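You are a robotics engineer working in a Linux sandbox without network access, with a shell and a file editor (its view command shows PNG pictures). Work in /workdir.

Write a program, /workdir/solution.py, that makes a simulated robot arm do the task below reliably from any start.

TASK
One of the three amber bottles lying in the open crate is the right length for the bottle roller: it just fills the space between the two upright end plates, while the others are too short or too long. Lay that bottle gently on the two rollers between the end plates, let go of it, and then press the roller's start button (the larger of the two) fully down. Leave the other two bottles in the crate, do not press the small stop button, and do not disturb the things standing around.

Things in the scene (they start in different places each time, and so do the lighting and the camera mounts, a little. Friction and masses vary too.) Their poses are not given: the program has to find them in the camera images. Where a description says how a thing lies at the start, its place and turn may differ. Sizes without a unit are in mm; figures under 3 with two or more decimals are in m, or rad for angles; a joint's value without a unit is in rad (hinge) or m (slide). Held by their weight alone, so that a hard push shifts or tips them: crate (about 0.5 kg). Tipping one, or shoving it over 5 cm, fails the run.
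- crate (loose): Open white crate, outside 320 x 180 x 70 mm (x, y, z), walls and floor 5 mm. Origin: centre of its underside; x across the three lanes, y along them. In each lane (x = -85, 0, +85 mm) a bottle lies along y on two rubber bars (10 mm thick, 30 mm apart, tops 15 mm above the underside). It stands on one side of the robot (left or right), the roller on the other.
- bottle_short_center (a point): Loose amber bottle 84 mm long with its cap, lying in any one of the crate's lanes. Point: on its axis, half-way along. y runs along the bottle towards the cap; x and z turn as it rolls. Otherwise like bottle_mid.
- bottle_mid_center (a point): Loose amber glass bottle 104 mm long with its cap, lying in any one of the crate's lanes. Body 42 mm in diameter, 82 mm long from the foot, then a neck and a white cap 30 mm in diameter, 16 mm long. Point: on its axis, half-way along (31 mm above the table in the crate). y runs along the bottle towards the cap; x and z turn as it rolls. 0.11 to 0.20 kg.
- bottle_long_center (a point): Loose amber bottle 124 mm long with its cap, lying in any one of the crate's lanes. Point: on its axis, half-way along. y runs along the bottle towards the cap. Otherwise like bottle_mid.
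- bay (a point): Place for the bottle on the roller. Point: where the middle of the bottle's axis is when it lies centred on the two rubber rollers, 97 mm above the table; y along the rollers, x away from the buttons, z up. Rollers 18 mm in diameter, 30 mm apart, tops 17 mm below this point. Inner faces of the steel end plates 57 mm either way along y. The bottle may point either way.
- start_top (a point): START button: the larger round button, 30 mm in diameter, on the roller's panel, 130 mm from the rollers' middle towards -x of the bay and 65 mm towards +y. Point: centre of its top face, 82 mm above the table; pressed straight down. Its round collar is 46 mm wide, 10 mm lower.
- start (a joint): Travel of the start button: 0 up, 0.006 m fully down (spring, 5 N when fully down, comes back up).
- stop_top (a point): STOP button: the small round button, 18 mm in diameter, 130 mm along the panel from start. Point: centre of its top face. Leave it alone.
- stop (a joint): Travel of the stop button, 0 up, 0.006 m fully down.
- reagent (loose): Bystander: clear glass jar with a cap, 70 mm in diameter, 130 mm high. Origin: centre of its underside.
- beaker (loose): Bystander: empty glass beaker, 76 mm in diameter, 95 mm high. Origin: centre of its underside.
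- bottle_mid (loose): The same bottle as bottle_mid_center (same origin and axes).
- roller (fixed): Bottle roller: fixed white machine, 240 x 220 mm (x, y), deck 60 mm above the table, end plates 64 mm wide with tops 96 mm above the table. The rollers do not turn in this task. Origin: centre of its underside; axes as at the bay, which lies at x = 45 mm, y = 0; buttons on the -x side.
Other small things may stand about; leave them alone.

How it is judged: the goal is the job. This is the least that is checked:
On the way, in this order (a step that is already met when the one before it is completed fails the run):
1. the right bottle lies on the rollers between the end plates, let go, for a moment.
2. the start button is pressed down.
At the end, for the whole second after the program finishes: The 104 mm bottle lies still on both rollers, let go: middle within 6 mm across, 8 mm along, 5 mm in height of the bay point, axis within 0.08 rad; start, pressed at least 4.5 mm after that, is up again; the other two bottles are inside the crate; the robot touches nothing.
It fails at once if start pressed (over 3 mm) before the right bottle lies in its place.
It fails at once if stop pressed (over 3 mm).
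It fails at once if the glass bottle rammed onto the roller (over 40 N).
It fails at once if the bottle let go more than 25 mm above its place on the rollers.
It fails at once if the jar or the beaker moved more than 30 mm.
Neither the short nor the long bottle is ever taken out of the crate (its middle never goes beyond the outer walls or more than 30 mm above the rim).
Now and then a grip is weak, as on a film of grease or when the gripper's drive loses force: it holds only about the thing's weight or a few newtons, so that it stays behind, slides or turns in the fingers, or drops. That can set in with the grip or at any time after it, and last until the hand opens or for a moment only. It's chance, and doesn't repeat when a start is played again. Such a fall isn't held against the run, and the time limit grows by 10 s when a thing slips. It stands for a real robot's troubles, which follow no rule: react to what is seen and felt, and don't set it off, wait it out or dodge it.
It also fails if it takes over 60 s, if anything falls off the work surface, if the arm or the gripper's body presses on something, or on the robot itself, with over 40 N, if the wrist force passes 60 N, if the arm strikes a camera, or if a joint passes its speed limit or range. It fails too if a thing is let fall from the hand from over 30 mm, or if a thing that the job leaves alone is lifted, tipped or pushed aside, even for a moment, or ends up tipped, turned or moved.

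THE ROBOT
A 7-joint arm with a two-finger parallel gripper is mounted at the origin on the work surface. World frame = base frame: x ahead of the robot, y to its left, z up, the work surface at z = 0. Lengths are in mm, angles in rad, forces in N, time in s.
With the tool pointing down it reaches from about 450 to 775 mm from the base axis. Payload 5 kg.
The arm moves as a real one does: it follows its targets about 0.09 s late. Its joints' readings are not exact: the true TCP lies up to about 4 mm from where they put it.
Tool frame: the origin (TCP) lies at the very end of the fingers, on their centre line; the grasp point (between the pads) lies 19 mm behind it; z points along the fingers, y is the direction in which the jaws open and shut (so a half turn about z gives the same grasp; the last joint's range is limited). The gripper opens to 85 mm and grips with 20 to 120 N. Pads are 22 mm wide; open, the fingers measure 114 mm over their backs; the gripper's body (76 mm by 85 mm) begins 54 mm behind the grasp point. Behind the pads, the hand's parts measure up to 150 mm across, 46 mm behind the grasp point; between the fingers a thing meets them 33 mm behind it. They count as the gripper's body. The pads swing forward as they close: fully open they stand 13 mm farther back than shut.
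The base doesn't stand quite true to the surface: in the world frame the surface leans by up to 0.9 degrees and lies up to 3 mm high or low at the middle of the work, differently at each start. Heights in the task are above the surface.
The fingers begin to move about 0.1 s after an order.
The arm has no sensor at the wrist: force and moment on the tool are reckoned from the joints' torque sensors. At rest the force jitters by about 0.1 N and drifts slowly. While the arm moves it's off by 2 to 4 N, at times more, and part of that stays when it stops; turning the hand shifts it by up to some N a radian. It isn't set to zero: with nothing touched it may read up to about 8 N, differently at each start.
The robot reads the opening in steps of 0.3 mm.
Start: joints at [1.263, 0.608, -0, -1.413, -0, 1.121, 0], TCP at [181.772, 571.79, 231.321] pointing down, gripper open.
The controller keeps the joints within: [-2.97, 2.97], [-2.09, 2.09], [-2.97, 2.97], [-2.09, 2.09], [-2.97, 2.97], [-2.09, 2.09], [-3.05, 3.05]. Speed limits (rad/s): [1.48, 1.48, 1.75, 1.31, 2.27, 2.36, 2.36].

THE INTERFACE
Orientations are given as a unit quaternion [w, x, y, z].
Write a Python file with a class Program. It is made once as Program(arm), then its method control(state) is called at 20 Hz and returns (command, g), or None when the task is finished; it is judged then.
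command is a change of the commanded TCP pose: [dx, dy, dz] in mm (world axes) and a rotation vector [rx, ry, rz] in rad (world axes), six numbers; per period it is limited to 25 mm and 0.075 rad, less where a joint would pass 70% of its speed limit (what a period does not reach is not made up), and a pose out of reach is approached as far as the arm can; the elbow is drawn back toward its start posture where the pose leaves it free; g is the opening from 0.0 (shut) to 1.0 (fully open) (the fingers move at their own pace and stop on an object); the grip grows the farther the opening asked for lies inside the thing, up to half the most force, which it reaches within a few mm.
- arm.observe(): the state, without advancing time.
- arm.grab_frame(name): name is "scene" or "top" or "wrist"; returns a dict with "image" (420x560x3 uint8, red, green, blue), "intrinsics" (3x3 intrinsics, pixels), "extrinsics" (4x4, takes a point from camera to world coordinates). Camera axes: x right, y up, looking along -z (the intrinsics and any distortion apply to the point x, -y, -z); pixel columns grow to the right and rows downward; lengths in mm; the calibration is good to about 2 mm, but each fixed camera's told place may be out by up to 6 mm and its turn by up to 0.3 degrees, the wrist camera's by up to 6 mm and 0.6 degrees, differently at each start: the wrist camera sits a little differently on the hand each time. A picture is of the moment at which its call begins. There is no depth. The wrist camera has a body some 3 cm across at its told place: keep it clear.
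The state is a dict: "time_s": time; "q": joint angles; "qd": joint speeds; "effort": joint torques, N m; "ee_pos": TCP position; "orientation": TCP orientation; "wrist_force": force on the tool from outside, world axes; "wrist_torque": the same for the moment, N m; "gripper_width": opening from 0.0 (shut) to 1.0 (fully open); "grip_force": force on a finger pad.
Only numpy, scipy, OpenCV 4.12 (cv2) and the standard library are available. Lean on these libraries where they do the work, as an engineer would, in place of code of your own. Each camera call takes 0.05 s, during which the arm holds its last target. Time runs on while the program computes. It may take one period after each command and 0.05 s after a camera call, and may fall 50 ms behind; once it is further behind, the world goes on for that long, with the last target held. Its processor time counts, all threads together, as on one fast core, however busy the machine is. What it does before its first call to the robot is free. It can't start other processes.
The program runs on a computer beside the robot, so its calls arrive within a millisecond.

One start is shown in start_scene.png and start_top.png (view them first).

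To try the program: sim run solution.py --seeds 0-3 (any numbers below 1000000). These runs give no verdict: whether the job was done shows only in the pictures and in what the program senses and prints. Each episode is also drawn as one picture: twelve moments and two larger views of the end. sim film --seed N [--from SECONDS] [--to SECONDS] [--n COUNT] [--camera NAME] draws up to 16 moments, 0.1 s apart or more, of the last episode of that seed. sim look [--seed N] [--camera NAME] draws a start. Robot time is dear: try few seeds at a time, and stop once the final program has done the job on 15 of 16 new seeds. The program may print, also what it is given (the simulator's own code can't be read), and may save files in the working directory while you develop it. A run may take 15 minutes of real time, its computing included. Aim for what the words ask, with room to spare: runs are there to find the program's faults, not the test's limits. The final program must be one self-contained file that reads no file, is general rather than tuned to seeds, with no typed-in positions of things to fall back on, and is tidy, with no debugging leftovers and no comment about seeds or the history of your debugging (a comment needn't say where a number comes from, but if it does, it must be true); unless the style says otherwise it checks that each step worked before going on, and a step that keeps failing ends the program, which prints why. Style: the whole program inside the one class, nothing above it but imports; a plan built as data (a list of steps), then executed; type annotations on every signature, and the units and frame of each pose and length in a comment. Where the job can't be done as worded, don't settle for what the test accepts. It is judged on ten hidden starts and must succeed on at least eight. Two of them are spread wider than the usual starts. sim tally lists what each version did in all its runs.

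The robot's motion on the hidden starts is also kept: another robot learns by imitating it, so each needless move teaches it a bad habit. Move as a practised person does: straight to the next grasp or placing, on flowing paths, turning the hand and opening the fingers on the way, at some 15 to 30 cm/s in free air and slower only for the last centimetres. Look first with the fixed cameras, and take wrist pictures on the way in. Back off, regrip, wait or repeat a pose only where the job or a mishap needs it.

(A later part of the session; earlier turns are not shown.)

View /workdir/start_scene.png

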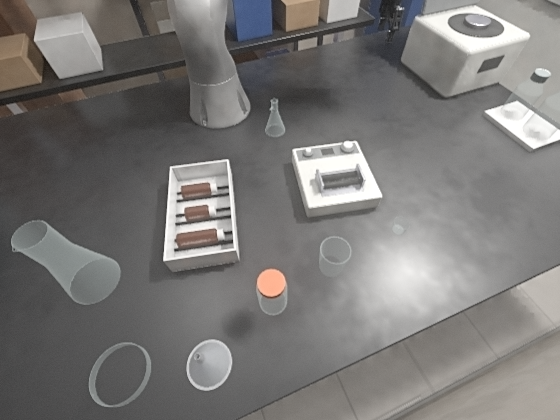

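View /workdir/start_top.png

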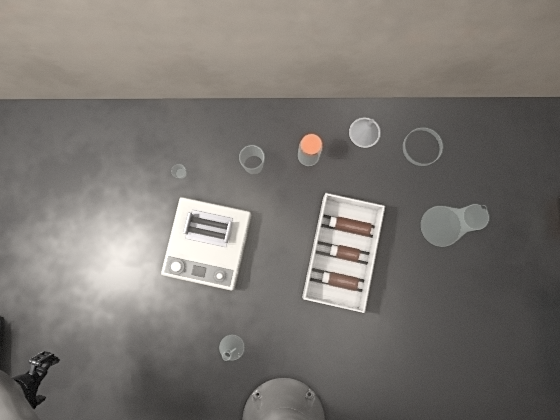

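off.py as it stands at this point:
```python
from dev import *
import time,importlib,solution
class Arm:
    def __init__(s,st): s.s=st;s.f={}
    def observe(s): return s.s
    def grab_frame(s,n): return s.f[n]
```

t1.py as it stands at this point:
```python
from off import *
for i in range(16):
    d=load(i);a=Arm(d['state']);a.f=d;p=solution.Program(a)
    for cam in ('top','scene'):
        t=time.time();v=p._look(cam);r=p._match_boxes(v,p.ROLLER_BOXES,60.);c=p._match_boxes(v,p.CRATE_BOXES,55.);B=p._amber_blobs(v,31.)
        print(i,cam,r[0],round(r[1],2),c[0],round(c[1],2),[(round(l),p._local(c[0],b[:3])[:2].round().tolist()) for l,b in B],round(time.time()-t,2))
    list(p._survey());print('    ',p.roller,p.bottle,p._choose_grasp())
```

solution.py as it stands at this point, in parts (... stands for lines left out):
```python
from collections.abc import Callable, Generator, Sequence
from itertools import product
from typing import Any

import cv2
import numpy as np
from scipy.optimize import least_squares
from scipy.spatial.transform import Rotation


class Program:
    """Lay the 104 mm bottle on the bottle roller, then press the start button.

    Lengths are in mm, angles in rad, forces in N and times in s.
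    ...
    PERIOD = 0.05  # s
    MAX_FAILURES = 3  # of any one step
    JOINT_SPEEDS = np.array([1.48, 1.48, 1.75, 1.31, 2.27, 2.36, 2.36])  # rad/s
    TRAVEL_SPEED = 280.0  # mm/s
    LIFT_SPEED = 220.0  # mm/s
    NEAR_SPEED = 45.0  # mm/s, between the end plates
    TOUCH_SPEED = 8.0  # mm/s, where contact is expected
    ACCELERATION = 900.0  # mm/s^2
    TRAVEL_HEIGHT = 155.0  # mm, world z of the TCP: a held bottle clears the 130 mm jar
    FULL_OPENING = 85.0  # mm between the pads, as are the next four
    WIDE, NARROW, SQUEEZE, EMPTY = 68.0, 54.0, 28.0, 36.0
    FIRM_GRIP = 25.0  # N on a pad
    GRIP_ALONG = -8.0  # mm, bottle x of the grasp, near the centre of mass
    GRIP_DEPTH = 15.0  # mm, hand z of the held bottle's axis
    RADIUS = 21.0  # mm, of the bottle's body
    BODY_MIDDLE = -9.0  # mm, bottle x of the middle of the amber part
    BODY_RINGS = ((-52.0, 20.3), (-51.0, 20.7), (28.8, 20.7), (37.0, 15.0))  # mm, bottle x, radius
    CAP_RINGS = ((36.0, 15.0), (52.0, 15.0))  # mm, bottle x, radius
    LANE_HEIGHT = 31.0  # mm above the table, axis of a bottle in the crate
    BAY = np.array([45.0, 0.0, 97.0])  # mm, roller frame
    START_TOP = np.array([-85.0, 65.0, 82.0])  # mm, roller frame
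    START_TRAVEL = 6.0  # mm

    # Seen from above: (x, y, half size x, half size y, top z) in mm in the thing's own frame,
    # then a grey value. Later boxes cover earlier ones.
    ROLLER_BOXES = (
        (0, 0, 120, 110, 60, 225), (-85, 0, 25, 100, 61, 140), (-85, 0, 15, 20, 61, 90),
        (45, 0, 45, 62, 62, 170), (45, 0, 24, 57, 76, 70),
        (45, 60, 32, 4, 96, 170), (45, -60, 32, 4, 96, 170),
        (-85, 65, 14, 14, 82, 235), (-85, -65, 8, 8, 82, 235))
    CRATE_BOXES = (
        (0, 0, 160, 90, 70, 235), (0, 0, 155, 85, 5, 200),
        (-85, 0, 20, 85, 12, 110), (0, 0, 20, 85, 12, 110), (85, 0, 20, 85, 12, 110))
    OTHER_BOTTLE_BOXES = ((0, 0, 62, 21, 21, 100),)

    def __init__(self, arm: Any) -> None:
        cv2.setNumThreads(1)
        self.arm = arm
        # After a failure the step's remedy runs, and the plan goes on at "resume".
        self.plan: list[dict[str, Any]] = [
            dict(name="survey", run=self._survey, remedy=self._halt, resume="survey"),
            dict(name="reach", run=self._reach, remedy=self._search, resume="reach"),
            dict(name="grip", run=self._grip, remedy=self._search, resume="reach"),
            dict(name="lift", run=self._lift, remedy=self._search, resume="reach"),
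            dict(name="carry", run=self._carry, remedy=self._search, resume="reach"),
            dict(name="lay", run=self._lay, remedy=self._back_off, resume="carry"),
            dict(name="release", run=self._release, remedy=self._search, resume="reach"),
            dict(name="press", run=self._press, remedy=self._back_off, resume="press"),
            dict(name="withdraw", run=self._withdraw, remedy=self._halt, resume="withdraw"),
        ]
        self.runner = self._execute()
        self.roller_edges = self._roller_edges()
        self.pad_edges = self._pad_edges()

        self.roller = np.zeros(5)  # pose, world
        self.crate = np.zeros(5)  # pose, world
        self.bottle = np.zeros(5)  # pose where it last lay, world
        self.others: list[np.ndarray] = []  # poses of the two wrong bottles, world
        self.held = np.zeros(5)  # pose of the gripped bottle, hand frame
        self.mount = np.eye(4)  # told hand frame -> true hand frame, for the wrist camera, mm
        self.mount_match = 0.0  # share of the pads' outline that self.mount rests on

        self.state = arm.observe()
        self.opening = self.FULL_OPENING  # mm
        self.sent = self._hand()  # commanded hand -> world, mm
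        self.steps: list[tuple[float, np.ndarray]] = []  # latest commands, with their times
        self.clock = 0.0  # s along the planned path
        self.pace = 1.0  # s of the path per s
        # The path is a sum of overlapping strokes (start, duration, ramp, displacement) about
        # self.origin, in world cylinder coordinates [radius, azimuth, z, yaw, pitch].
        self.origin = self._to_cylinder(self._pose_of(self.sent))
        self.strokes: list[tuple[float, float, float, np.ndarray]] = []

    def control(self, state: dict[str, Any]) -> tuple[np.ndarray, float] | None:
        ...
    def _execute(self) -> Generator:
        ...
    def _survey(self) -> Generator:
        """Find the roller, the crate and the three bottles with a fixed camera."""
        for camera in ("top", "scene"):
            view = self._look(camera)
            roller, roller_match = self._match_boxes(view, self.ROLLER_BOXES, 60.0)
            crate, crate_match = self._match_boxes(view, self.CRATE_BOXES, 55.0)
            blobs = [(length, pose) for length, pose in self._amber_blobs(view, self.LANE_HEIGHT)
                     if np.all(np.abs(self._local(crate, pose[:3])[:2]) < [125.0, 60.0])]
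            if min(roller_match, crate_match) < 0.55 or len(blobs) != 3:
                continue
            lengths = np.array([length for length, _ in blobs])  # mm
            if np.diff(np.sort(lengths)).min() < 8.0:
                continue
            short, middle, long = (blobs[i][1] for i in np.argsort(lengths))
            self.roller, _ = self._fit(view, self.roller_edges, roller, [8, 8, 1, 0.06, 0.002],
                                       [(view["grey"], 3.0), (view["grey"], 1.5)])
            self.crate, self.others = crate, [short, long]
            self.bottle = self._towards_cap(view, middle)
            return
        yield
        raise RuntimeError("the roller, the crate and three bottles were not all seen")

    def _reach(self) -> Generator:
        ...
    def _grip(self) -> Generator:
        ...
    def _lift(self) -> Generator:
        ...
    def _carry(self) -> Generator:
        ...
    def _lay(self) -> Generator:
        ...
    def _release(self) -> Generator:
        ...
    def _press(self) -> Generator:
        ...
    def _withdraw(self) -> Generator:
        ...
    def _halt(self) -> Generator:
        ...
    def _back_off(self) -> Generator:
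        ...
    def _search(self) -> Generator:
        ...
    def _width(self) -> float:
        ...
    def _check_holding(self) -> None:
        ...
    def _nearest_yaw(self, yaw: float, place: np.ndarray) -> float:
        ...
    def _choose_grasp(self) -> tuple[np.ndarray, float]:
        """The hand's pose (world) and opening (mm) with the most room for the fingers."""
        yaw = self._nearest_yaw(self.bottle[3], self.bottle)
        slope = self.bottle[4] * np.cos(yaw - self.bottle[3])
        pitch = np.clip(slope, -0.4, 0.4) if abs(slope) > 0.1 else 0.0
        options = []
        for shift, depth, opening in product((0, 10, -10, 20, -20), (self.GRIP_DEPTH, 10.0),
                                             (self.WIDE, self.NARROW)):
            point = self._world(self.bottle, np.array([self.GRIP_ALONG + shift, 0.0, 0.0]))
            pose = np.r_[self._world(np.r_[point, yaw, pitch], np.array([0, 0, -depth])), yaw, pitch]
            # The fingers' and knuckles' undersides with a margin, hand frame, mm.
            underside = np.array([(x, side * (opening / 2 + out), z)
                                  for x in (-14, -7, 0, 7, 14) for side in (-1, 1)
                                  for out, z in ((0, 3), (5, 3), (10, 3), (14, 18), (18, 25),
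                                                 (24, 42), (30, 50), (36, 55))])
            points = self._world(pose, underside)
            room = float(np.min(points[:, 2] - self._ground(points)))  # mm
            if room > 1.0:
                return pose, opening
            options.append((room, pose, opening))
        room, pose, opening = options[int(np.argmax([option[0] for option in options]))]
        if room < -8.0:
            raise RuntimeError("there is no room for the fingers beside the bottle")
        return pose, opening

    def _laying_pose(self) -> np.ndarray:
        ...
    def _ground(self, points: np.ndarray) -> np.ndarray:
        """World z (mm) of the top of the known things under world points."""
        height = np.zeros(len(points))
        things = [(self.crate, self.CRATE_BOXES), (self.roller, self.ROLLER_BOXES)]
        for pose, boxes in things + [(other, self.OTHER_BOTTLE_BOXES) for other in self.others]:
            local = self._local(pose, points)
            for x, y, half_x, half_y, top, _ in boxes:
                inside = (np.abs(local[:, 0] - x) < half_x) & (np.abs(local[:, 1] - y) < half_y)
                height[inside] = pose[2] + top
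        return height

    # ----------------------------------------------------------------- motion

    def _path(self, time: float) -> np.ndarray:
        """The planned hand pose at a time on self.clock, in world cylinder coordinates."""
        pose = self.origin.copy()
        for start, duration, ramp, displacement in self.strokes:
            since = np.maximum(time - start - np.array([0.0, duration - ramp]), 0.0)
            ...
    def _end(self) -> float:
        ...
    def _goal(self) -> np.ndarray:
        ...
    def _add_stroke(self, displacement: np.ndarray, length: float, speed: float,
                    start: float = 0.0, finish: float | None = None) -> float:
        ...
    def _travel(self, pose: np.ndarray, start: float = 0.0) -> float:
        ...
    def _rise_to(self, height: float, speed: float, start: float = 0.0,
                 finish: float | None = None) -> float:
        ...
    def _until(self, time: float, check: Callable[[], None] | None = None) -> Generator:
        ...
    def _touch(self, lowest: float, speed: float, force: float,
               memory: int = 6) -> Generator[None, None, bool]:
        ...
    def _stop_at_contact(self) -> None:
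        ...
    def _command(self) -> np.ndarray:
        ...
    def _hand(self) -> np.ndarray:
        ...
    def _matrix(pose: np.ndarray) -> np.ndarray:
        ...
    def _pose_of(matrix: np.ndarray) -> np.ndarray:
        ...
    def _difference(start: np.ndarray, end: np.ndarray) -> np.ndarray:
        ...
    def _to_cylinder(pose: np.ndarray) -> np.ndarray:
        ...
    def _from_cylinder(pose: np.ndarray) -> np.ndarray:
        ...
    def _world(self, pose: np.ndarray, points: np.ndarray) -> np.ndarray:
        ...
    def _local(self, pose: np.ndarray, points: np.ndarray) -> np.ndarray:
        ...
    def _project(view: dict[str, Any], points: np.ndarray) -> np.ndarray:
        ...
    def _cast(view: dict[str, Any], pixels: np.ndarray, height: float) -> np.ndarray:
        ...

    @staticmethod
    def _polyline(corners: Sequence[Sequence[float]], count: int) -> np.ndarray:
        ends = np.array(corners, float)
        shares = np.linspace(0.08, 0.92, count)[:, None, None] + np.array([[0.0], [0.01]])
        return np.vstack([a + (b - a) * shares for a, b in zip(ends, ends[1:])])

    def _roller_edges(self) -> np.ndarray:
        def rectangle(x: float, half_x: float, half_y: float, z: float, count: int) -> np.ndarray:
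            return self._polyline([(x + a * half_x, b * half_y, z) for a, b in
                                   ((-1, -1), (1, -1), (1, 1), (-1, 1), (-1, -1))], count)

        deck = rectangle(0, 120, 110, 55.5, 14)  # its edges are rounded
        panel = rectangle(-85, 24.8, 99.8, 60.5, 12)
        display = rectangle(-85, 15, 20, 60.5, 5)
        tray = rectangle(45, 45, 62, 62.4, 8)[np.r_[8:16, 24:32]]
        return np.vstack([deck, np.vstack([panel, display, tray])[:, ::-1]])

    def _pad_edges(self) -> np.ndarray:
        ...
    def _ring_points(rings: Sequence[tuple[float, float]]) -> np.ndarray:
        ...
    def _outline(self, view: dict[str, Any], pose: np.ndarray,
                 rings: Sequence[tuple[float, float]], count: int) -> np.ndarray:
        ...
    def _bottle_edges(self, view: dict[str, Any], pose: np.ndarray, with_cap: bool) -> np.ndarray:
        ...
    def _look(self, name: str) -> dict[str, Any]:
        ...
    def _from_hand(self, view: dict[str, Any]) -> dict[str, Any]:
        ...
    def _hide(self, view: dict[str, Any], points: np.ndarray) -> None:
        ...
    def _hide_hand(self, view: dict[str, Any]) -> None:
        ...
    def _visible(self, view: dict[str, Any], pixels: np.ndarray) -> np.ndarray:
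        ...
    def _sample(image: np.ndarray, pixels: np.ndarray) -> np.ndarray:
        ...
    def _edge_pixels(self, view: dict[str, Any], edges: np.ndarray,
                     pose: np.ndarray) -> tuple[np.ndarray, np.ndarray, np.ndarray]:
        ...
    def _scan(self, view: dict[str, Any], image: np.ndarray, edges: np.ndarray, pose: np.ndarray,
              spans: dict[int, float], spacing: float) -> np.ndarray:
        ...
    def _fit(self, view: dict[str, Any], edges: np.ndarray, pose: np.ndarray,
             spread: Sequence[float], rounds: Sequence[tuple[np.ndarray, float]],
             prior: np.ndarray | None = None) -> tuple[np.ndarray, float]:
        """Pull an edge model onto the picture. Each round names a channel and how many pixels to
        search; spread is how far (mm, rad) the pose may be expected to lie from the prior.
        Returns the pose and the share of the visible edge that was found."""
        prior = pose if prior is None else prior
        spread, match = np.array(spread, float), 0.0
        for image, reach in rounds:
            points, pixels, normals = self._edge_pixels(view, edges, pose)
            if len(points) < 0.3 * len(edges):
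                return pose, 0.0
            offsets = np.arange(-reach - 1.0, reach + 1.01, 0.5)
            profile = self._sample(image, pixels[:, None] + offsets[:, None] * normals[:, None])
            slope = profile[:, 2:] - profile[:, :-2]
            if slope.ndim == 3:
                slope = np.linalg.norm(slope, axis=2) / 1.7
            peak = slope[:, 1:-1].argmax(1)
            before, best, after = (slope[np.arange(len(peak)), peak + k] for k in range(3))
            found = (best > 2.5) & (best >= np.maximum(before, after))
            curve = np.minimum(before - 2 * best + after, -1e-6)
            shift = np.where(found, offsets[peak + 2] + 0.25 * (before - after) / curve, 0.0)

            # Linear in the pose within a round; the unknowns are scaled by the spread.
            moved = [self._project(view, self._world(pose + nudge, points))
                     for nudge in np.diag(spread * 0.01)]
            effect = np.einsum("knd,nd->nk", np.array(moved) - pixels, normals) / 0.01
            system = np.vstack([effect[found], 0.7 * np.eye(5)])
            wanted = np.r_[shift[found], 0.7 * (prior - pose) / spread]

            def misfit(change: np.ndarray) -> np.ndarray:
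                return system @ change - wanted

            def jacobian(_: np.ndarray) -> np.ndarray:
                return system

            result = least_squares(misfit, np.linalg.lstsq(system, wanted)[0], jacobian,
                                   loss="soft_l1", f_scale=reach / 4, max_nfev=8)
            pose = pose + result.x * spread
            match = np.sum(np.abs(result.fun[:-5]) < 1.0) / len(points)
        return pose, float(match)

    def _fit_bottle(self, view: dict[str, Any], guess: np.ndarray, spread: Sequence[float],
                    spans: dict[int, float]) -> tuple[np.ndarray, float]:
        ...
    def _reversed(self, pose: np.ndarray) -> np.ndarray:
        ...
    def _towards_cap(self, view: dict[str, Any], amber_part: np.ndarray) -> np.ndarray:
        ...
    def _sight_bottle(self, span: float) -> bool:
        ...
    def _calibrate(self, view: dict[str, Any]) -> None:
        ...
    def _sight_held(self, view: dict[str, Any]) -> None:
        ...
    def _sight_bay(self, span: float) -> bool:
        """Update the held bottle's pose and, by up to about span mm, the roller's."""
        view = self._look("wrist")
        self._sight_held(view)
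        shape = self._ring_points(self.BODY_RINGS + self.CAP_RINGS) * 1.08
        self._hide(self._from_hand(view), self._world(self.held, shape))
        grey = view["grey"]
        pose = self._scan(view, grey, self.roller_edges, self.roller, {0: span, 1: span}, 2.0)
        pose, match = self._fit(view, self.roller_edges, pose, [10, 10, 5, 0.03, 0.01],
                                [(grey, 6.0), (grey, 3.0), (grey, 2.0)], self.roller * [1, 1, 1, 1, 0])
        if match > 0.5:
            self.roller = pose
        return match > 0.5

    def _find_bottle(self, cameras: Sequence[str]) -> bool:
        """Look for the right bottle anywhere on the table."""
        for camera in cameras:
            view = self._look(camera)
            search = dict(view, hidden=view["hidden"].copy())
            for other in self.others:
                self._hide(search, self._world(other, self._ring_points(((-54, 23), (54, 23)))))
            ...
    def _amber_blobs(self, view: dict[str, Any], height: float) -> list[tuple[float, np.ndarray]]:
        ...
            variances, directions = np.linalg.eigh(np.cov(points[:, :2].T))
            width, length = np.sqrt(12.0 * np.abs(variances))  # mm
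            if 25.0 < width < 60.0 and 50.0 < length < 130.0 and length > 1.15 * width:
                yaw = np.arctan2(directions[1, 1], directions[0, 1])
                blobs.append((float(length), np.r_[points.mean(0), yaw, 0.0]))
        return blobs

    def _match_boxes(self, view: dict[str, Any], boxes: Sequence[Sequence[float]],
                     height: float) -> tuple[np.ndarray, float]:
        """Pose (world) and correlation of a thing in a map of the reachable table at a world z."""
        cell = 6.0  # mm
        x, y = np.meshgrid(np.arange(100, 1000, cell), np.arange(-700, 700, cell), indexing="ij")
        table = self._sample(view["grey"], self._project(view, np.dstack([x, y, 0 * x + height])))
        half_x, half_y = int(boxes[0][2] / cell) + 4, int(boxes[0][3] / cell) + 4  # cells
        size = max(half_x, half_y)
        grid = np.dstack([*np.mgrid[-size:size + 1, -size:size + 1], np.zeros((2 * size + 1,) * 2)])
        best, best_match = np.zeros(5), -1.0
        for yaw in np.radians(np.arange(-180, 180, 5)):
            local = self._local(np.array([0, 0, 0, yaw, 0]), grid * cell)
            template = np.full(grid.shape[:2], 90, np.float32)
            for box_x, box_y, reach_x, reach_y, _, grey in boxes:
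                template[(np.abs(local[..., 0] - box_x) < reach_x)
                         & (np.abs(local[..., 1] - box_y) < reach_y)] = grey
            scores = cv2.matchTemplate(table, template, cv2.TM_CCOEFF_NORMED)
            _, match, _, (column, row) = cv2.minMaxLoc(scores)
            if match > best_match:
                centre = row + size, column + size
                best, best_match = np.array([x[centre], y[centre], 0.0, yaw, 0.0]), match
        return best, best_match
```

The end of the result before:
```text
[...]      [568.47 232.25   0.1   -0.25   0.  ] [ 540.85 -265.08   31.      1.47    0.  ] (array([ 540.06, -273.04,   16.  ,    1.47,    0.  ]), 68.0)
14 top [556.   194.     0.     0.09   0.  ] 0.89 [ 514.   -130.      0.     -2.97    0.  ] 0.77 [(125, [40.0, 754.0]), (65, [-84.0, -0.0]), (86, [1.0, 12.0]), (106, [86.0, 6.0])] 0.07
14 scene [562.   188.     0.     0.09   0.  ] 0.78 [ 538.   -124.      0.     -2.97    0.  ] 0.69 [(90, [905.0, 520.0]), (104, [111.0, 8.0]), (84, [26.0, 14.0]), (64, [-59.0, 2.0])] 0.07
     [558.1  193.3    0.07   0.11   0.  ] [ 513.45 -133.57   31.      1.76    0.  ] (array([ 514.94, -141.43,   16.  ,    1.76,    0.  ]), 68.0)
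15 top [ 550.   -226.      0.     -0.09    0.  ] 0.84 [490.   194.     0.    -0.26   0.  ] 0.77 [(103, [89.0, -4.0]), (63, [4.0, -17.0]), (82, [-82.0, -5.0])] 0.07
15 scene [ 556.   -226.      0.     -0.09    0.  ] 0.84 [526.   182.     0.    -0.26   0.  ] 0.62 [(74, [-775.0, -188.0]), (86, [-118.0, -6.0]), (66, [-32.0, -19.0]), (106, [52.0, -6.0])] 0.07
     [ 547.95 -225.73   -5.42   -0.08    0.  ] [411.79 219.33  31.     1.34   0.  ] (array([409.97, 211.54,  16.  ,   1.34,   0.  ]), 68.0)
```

```bash
cd /workdir; python3 - <<'E'
t=open('solution.py').read()
def rep(a,b):
    global t
    assert t.count(a)==1,(t.count(a),a); t=t.replace(a,b)
def between(a,b,new):
    global t
    i=t.index(a);j=t.index(b,i);t=t[:i]+new+t[j:]
rep("from itertools import product","from itertools import permutations, product")
rep("from scipy.optimize import least_squares\n","")
between("            roller, roller_match = self._match_boxes","        yield\n        raise RuntimeError(\"the roller, the",'''            grey = view["grey"]
            roller, match = self._match_roller(view)
            row = self._bottle_row(self._amber_blobs(view, self.LANE_HEIGHT))
            if match < 0.55 or not row:
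                continue
            self.roller, _ = self._fit(view, self.roller_edges, roller, [8, 8, 0.3, 0.06, 0.001],
                                       [(grey, 3.0), (grey, 1.5)])
            crate = np.r_[row[1][1][:2], 0.0, row[1][1][3] + np.pi / 2, 0.0]
            rim = self._rectangle(0, 160, 90, 70, 16)  # mm, crate frame
            crate = self._scan(view, grey, rim, crate, {0: 24.0, 1: 24.0}, 2.0)
            self.crate, _ = self._fit(view, rim, crate, [3, 3, 0.3, 0.03, 0.001], [(grey, 2.0)])
            short, middle, long = (row[i][1] for i in np.argsort([length for length, _ in row]))
            self.others, self.bottle = [short, long], self._towards_cap(view, middle)
            return
''')
between("            system = np.vstack([effect[found]","        return pose, float(match)",'''            system = np.vstack([effect[found], np.eye(5)])
            wanted = np.r_[shift[found], (prior - pose) / spread]
            weights = np.ones(len(wanted))
            for _ in range(6):  # reweighted least squares, with Cauchy weights on the edge points
                change = np.linalg.lstsq(system * weights[:, None], wanted * weights)[0]
                misfit = (system @ change - wanted)[:-5]  # pixels
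                weights[:-5] = 1.0 / np.hypot(1.0, misfit / (0.3 * reach))
            pose = pose + change * spread
            match = np.sum(np.abs(misfit) < 1.0) / len(points)
''')
between("    def _roller_edges","        return np.vstack([deck",'''    def _rectangle(self, x: float, half_x: float, half_y: float, z: float,
                   count: int) -> np.ndarray:
        """Edge model of a level rectangle that is brighter than its surroundings."""
        return self._polyline([(x + a * half_x, b * half_y, z) for a, b in
                               ((-1, -1), (1, -1), (1, 1), (-1, 1), (-1, -1))], count)

    def _roller_edges(self) -> np.ndarray:
        deck = self._rectangle(0, 120, 110, 55.5, 14)  # its edges are rounded
        panel = self._rectangle(-85, 24.8, 99.8, 60.5, 12)
        display = self._rectangle(-85, 15, 20, 60.5, 5)
        tray = self._rectangle(45, 45, 62, 62.4, 8)[np.r_[8:16, 24:32]]  # its long sides
''')
t=t[:t.index("    def _match_boxes")]+'''    def _bottle_row(self, blobs: list[tuple[float, np.ndarray]]) -> list[tuple[float, np.ndarray]]:
        """Three blobs of different lengths that lie in neighbouring lanes, or none."""
        for row in permutations(blobs, 3):
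            lengths = np.sort([length for length, _ in row])  # mm
            beside = self._local(row[1][1], np.array([row[0][1][:3], row[2][1][:3]]))[:, :2]
            if (np.all(np.abs(beside - [[0, 85], [0, -85]]) < [55, 15])
                    and np.diff(lengths).min() > 8.0):
                return list(row)
        return []

    def _match_roller(self, view: dict[str, Any]) -> tuple[np.ndarray, float]:
        """The roller's rough pose (world) and its correlation with a map of the table."""
        cell, half = 5.0, 28  # mm; cells from the template's centre to its border
        x, y = np.meshgrid(np.arange(150, 950, cell), np.arange(-700, 700, cell), indexing="ij")
        deck = np.dstack([x, y, np.full_like(x, 60.0)])  # mm, world
        table = self._sample(view["grey"], self._project(view, deck))
        grid = np.dstack([*np.mgrid[-half:half + 1, -half:half + 1], np.zeros((2 * half + 1,) * 2)])
        best, best_match = np.zeros(5), -1.0
        for yaw in np.radians(np.arange(-180, 180, 5)):
            local = self._local(np.array([0, 0, 0, yaw, 0]), grid * cell)
            template = np.full(grid.shape[:2], 90, np.float32)
            for box, grey in zip(self.ROLLER_BOXES, self.ROLLER_GREYS):
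                template[self._over(box, local)] = grey
            scores = cv2.matchTemplate(table, template, cv2.TM_CCOEFF_NORMED)
            _, match, _, (column, row) = cv2.minMaxLoc(scores)
            if match > best_match:
                centre = row + half, column + half
                best, best_match = np.array([x[centre], y[centre], 0.0, yaw, 0.0]), match
        return best, best_match
'''
between("    # Seen from above","    def __init__",'''    # Shapes seen from above: (x, y, half size x, half size y, top z), mm, in the thing's own
    # frame. Later boxes cover earlier ones.
    ROLLER_BOXES = (
        (0, 0, 120, 110, 60), (-85, 0, 25, 100, 61), (-85, 0, 15, 20, 61),  # deck, panel, display
        (45, 0, 45, 62, 62), (45, 0, 24, 57, 76),  # tray, rollers
        (45, 60, 32, 4, 96), (45, -60, 32, 4, 96),  # end plates
        (-85, 65, 14, 14, 82), (-85, -65, 8, 8, 82))  # start, stop
    ROLLER_GREYS = (225, 140, 90, 170, 70, 170, 170, 235, 235)  # of those boxes
    CRATE_BOXES = (
        (0, 0, 160, 90, 70), (0, 0, 155, 85, 5),  # walls, floor
        (-85, 0, 20, 85, 12), (0, 0, 20, 85, 12), (85, 0, 20, 85, 12))  # pairs of bars
    OTHER_BOTTLE_BOXES = ((0, 0, 66, 21, 21),)

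''')
between("            for x, y, half_x, half_y, top, _ in boxes","    # ----------------------------------------------------------------- motion",'''            for box in boxes:
                height[self._over(box, local)] = pose[2] + box[4]
        return height

    @staticmethod
    def _over(box: Sequence[float], points: np.ndarray) -> np.ndarray:
        """Which of the points (mm, the box's frame) lie over or under a box."""
        return np.all(np.abs(points[..., :2] - box[:2]) < box[2:4], axis=-1)

''')
rep("(24, 42), (30, 50), (36, 55)","(24, 44), (30, 54), (35, 59)")
open('solution.py','w').write(t)
E
cat > t1.py <<'E'
from off import *
for i in range(16):
    d=load(i)
    for cam in ('top','scene'):
        a=Arm(d['state']);a.f={'top':d[cam],'scene':d[cam]};p=solution.Program(a);t=time.time()
        try: list(p._survey());print(i,cam,p.roller,p.crate,p.bottle,p._choose_grasp()[1],round(time.time()-t,2))
        except RuntimeError as e: print(i,cam,e)
E
python3 t1.py
cat > t2.py <<'E'
from off import *
ims=[]
for h in ('fd2195','688348'):
    _,A=ex(h);a=Arm(A['start'][1]);a.f={'top':A['start_top'][0]};p=solution.Program(a);list(p._survey());print(p.bottle,p.roller)
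    def use(k): a.f['wrist'],a.s=A[k];p.state=a.s
    def show(f,E,v,pose):
        im=draw(f,p._edge_pixels(v,E,pose)[1],1);im[v['hidden']>0,0]=150;ims.append(im)
    for k in [k for k in A if k.startswith('app')][-1:]+['above170','above110','above70']:
        use(k);t=time.time();ok=p._sight_bottle(18);t=time.time()-t;v=p._look('wrist')
        print(k,ok,p.bottle,p._fit_bottle(v,p.bottle,[5,5,5,.1,.1],{})[1],'mount',p.mount[:3,3],round(p.mount_match,2),round(t,3))
    show(a.f['wrist'],p._bottle_edges(v,p.bottle,1),v,p.bottle)
    use('closed');p.held=p._pose_of(np.linalg.inv(p._hand())@p._matrix(p.bottle));print('held',p.held);p.held[[1,3]]=0
    for k in ['closed','lift_mv12','lifted']+[k for k in A if k.startswith('carry')]:
        use(k);t=time.time();v=p._look('wrist');p._sight_held(v);t=time.time()-t;v=p._from_hand(v);print(k,p.held,p._fit_bottle(v,p.held,[5,5,5,.1,.1],{})[1],round(t,3))
    show(a.f['wrist'],p._bottle_edges(v,p.held,1),v,p.held)
    for k in ('bay180','bay130','bay105'):
        use(k);t=time.time();ok=p._sight_bay(18);print(k,ok,p.held,p.roller*[1,1,1,57,57],p._laying_pose(),round(time.time()-t,3))
    v=p._look('wrist');show(a.f['wrist'],p.roller_edges,v,p.roller)
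    for k in ('opened','placed'):
        use(k);v=p._look('wrist');b=p._world(p.roller,p.BAY);s,m=p._fit_bottle(v,np.r_[b,p.roller[3]+np.pi/2,0],[6,6,8,.1,.15],{0:8,1:8,2:8});print(k,p._local(p.roller,s[:3])-p.BAY,s[3]-p.roller[3],s[4],m)
    show(a.f['wrist'],p._bottle_edges(v,s,1),v,s)
    a.f['top']=A['placed_top'][0];a.f['scene']=A['placed_scene'][0]
    for c in ('wrist','top','scene'): t=time.time();print(c,p._find_bottle([c]),p.bottle,s,round(time.time()-t,3))
cv2.imwrite('z.png',np.vstack([np.hstack(ims[:4]),np.hstack(ims[4:])]))
E
python3 t2.py
```

View /workdir/z.png

```text
0 top [ 564.82 -165.83    0.01    0.11    0.  ] [562.84 136.79   0.05   2.89  -0.  ] [645.36 114.74  31.     1.33   0.  ] 68.0 0.1
0 scene [ 552.39 -168.12    0.07    0.12   -0.  ] [551.65 142.98   0.02   2.97   0.  ] [628.98 115.58  31.     1.34   0.  ] 68.0 0.1
1 top [541.93 245.63  -0.01  -0.05  -0.  ] [ 597.95 -167.94    0.03    3.37    0.  ] [ 598.4  -173.69   31.      1.81    0.  ] 68.0 0.1
1 scene [546.89 235.64  -0.01  -0.04  -0.  ] [ 606.43 -178.29    0.07    3.37    0.  ] [ 605.67 -181.89   31.      1.81    0.  ] 68.0 0.1
2 top [ 556.61 -180.76   -0.     -0.22    0.  ] [544.16 207.54   0.06   2.94  -0.  ] [461.39 227.6   31.     1.37   0.  ] 68.0 0.1
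2 scene [ 552.22 -176.55   -0.04   -0.21    0.  ] [537.54 221.41   0.01   3.05   0.  ] [450.15 231.19  31.     1.47   0.  ] 68.0 0.1
3 top [524.37 174.6    0.01  -0.17   0.  ] [ 583.13 -153.89    0.04    3.19   -0.  ] [ 667.15 -149.79   31.      1.63    0.  ] 68.0 0.1
3 scene [526.32 177.64  -0.07  -0.15   0.  ] [ 585.13 -151.02   -0.04    3.19   -0.  ] [ 669.19 -143.18   31.      1.62    0.  ] 68.0 0.1
4 top [ 546.3  -209.52   -0.     -0.17   -0.  ] [583.3  142.13   0.04   2.93   0.  ] [664.72 120.82  31.     1.36   0.  ] 68.0 0.1
4 scene [ 540.81 -210.56    0.04   -0.16   -0.  ] [577.56 143.72   0.04   3.     0.  ] [661.22 124.53  31.     1.4    0.  ] 68.0 0.1
5 top [560.58 224.83  -0.01  -0.23  -0.  ] [ 506.   -272.88    0.01    3.03    0.  ] [ 421.74 -267.96   31.      1.46    0.  ] 68.0 0.1
5 scene [557.05 224.96   0.04  -0.22  -0.  ] [ 511.47 -281.02    0.09    3.03    0.  ] [ 424.98 -272.4    31.      1.41    0.  ] 68.0 0.1
6 top [ 569.08 -192.2     0.01   -0.08   -0.  ] [533.66 194.64   0.05   3.08   0.  ] [447.91 191.78  31.     1.51   0.  ] 68.0 0.1
6 scene [ 568.48 -189.35   -0.02   -0.08    0.  ] [531.   214.51  -0.01   3.22   0.  ] [445.47 197.    31.     1.6    0.  ] 68.0 0.1
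7 top [549.26 229.62   0.01   0.16   0.  ] [ 580.82 -242.82    0.04    3.01   -0.  ] [ 664.95 -254.57   31.      1.46    0.  ] 68.0 0.1
7 scene [545.72 236.15   0.06   0.16  -0.  ] [ 579.2  -238.33    0.11    3.01    0.  ] [ 662.98 -252.09   31.      1.42    0.  ] 68.0 0.11
8 top [ 564.02 -211.64    0.01   -0.07   -0.  ] [597.75 187.54   0.04   3.28  -0.  ] [513.46 174.37  31.     1.71   0.  ] 68.0 0.11
8 scene [ 568.86 -209.46   -0.06   -0.06    0.  ] [607.53 175.98   0.01   3.41  -0.  ] [518.37 171.87  31.     1.83   0.  ] 68.0 0.1
9 top [571.47 185.66  -0.     0.21  -0.  ] [ 496.63 -189.95    0.04    3.27    0.  ] [ 412.92 -206.97   31.      1.71    0.  ] 68.0 0.1
9 scene [559.72 186.92  -0.01   0.22  -0.  ] [ 488.34 -192.26    0.06    3.27    0.  ] [ 399.31 -204.65   31.      1.69    0.  ] 68.0 0.1
10 top [ 545.31 -228.32   -0.01    0.17   -0.  ] [511.62  92.1    0.05   2.96  -0.  ] [593.76  71.4   31.     1.39   0.  ] 68.0 0.1
10 scene [ 546.9  -225.2     0.      0.17   -0.  ] [512.55  97.39   0.04   3.     0.  ] [594.02  76.12  31.     1.42   0.  ] 68.0 0.1
11 top [ 520.7  -165.95   -0.     -0.18   -0.  ] [501.83 112.88   0.04   2.91  -0.  ] [500.49 107.09  31.     1.33   0.  ] 68.0 0.1
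11 scene [ 524.25 -167.98   -0.05   -0.18    0.  ] [508.15 109.67   0.06   2.91   0.  ] [506.03 104.27  31.     1.34   0.  ] 68.0 0.1
12 top [533.85 238.77  -0.01  -0.2    0.  ] [ 517.93 -259.91    0.04    2.98   -0.  ] [ 432.4  -258.57   31.      1.41    0.  ] 68.0 0.1
12 scene [538.41 231.63  -0.04  -0.19   0.  ] [ 521.91 -269.69    0.      2.87    0.  ] [ 432.21 -263.89   31.      1.43    0.  ] 68.0 0.11
13 top [568.5  232.28  -0.    -0.25   0.  ] [ 540.69 -267.46    0.04    3.04   -0.  ] [ 540.85 -265.08   31.      1.47    0.  ] 68.0 0.1
13 scene [560.36 230.29  -0.    -0.24  -0.  ] [ 534.38 -265.76    0.06    2.98    0.  ] [ 533.34 -266.93   31.      1.39    0.  ] 68.0 0.11
14 top [558.08 193.38   0.     0.11   0.  ] [ 512.76 -130.08    0.05    3.33   -0.  ] [ 513.45 -133.57   31.      1.76    0.  ] 68.0 0.1
14 scene [559.   192.43  -0.03   0.11   0.  ] [ 514.17 -132.33    0.09    3.32    0.  ] [ 512.94 -133.59   31.      1.77    0.  ] 68.0 0.1
15 top [ 547.78 -224.91   -0.04   -0.08   -0.  ] [492.28 189.15   0.04   2.92  -0.  ] [411.79 219.33  31.     1.34   0.  ] 68.0 0.1
15 scene [ 552.06 -227.13   -0.09   -0.07    0.  ] [496.22 180.34   0.03   3.02   0.  ] [411.94 216.07  31.     1.44   0.  ] 68.0 0.1
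[645.36 114.74  31.     1.33   0.  ] [ 564.8  -165.85    0.01    0.11    0.  ]
app_mv62 True [638.31 116.21  31.46   1.33   0.01] 0.6144578313253012 mount [ 3.21  1.45 -3.15] 0.82 0.014
above170 True [638.44 116.59  32.13   1.33   0.01] 0.9696969696969697 mount [ 3.21  1.45 -3.15] 0.82 0.01
above110 True [639.02 116.25  32.15   1.33   0.  ] 0.9393939393939394 mount [ 3.21  1.45 -3.15] 0.82 0.009
above70 True [639.33 116.11  32.71   1.33  -0.  ] 0.9292929292929293 mount [ 3.21  1.45 -3.15] 0.82 0.011
held [ 4.2   5.7  13.49  0.   -0.  ]
closed [ 4.26  0.08 14.8  -0.   -0.01] 0.8596491228070176 0.005
lift_mv12 [ 4.22  0.05 14.42  0.   -0.01] 0.8448275862068966 0.004
lifted [ 4.14 -0.17 14.5   0.01 -0.01] 0.8245614035087719 0.005
carry_mv21 [ 4.33 -0.07 14.8   0.   -0.01] 0.7586206896551724 0.004
carry_mv29 [ 4.17 -0.33 12.86  0.    0.  ] 0.8448275862068966 0.005
bay180 True [ 4.37 -0.13 14.47  0.01 -0.01] [ 560.66 -162.46    1.61    6.72   -0.51] [ 606.59 -161.43   83.73    1.69    0.  ] 0.007
bay130 True [ 4.59  0.27 15.63 -0.   -0.01] [ 561.03 -162.74    1.66    6.64   -0.62] [ 607.56 -161.92   82.54    1.69    0.  ] 0.007
bay105 True [ 4.56  0.3  15.44 -0.   -0.01] [ 561.14 -162.84    1.6     6.6    -0.69] [ 607.82 -162.     82.6     1.69    0.  ] 0.007
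opened [-0.73 -5.81 10.11] 1.567090827823683 -0.2915918962044558 0.9041095890410958
placed [-0.34 -5.64  5.57] 1.5791264503545626 -0.22314097128544466 0.73
wrist False [639.33 116.11  32.71   1.33  -0.  ] [ 607.38 -163.13  103.62    1.69   -0.22] 0.005
top False [639.33 116.11  32.71   1.33  -0.  ] [ 607.38 -163.13  103.62    1.69   -0.22] 0.008
scene True [ 593.14 -186.05   98.56    4.64    0.  ] [ 607.38 -163.13  103.62    1.69   -0.22] 0.021
[ 598.35 -173.65   31.      1.8     0.  ] [541.93 245.63  -0.01  -0.05  -0.  ]
app_mv82 True [ 603.21 -177.97   32.62    1.79   -0.01] 0.865979381443299 mount [ 2.45 -4.29 -2.13] 0.77 0.011
above170 True [ 604.53 -178.48   28.59    1.8     0.  ] 0.9494949494949495 mount [ 2.45 -4.29 -2.13] 0.77 0.009
above110 True [ 604.44 -178.65   29.33    1.8    -0.  ] 0.9797979797979798 mount [ 2.45 -4.29 -2.13] 0.77 0.008
above70 True [ 604.41 -178.67   29.86    1.8    -0.  ] 0.9489795918367347 mount [ 2.45 -4.29 -2.13] 0.77 0.009
held [-1.99 -4.93 10.43 -0.01 -0.  ]
closed [-2.44  0.13 10.29 -0.   -0.01] 0.8545454545454545 0.004
lift_mv12 [-2.43  0.08 10.31 -0.   -0.01] 0.8727272727272727 0.004
lifted [-2.35  0.06 10.99  0.   -0.01] 0.7777777777777778 0.004
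carry_mv31 [-2.56  0.    9.68 -0.   -0.  ] 0.9074074074074074 0.004
carry_mv43 [-2.67  0.09 10.38 -0.   -0.02] 0.7777777777777778 0.004
bay180 True [-2.52  0.07 10.21 -0.   -0.  ] [543.29 240.86  -0.28  -2.35  -1.15] [590.38 241.44  85.58   1.53   0.  ] 0.007
bay130 True [-2.47  0.12 10.76 -0.   -0.01] [543.64 240.67   0.07  -2.43  -1.36] [591.12 241.12  85.21   1.53   0.  ] 0.006
bay105 True [-2.36  0.18 11.46 -0.   -0.01] [543.8  240.51   0.16  -2.48  -1.47] [591.52 240.8   84.51   1.53   0.  ] 0.006
opened [-0.14 -0.74  0.76] 1.5706164213496983 -0.015603225943802717 0.9444444444444444
placed [-0.48 -0.44 -0.43] 1.5731320288642305 0.006495595073085766 0.8163265306122449
wrist True [589.93 217.06  94.62   4.67  -0.05] [590.73 238.03  95.55   1.53   0.01] 0.008
top False [589.93 217.06  94.62   4.67  -0.05] [590.73 238.03  95.55   1.53   0.01] 0.008
scene True [597.62 230.07  96.94   1.61  -0.01] [590.73 238.03  95.55   1.53   0.01] 0.016
```

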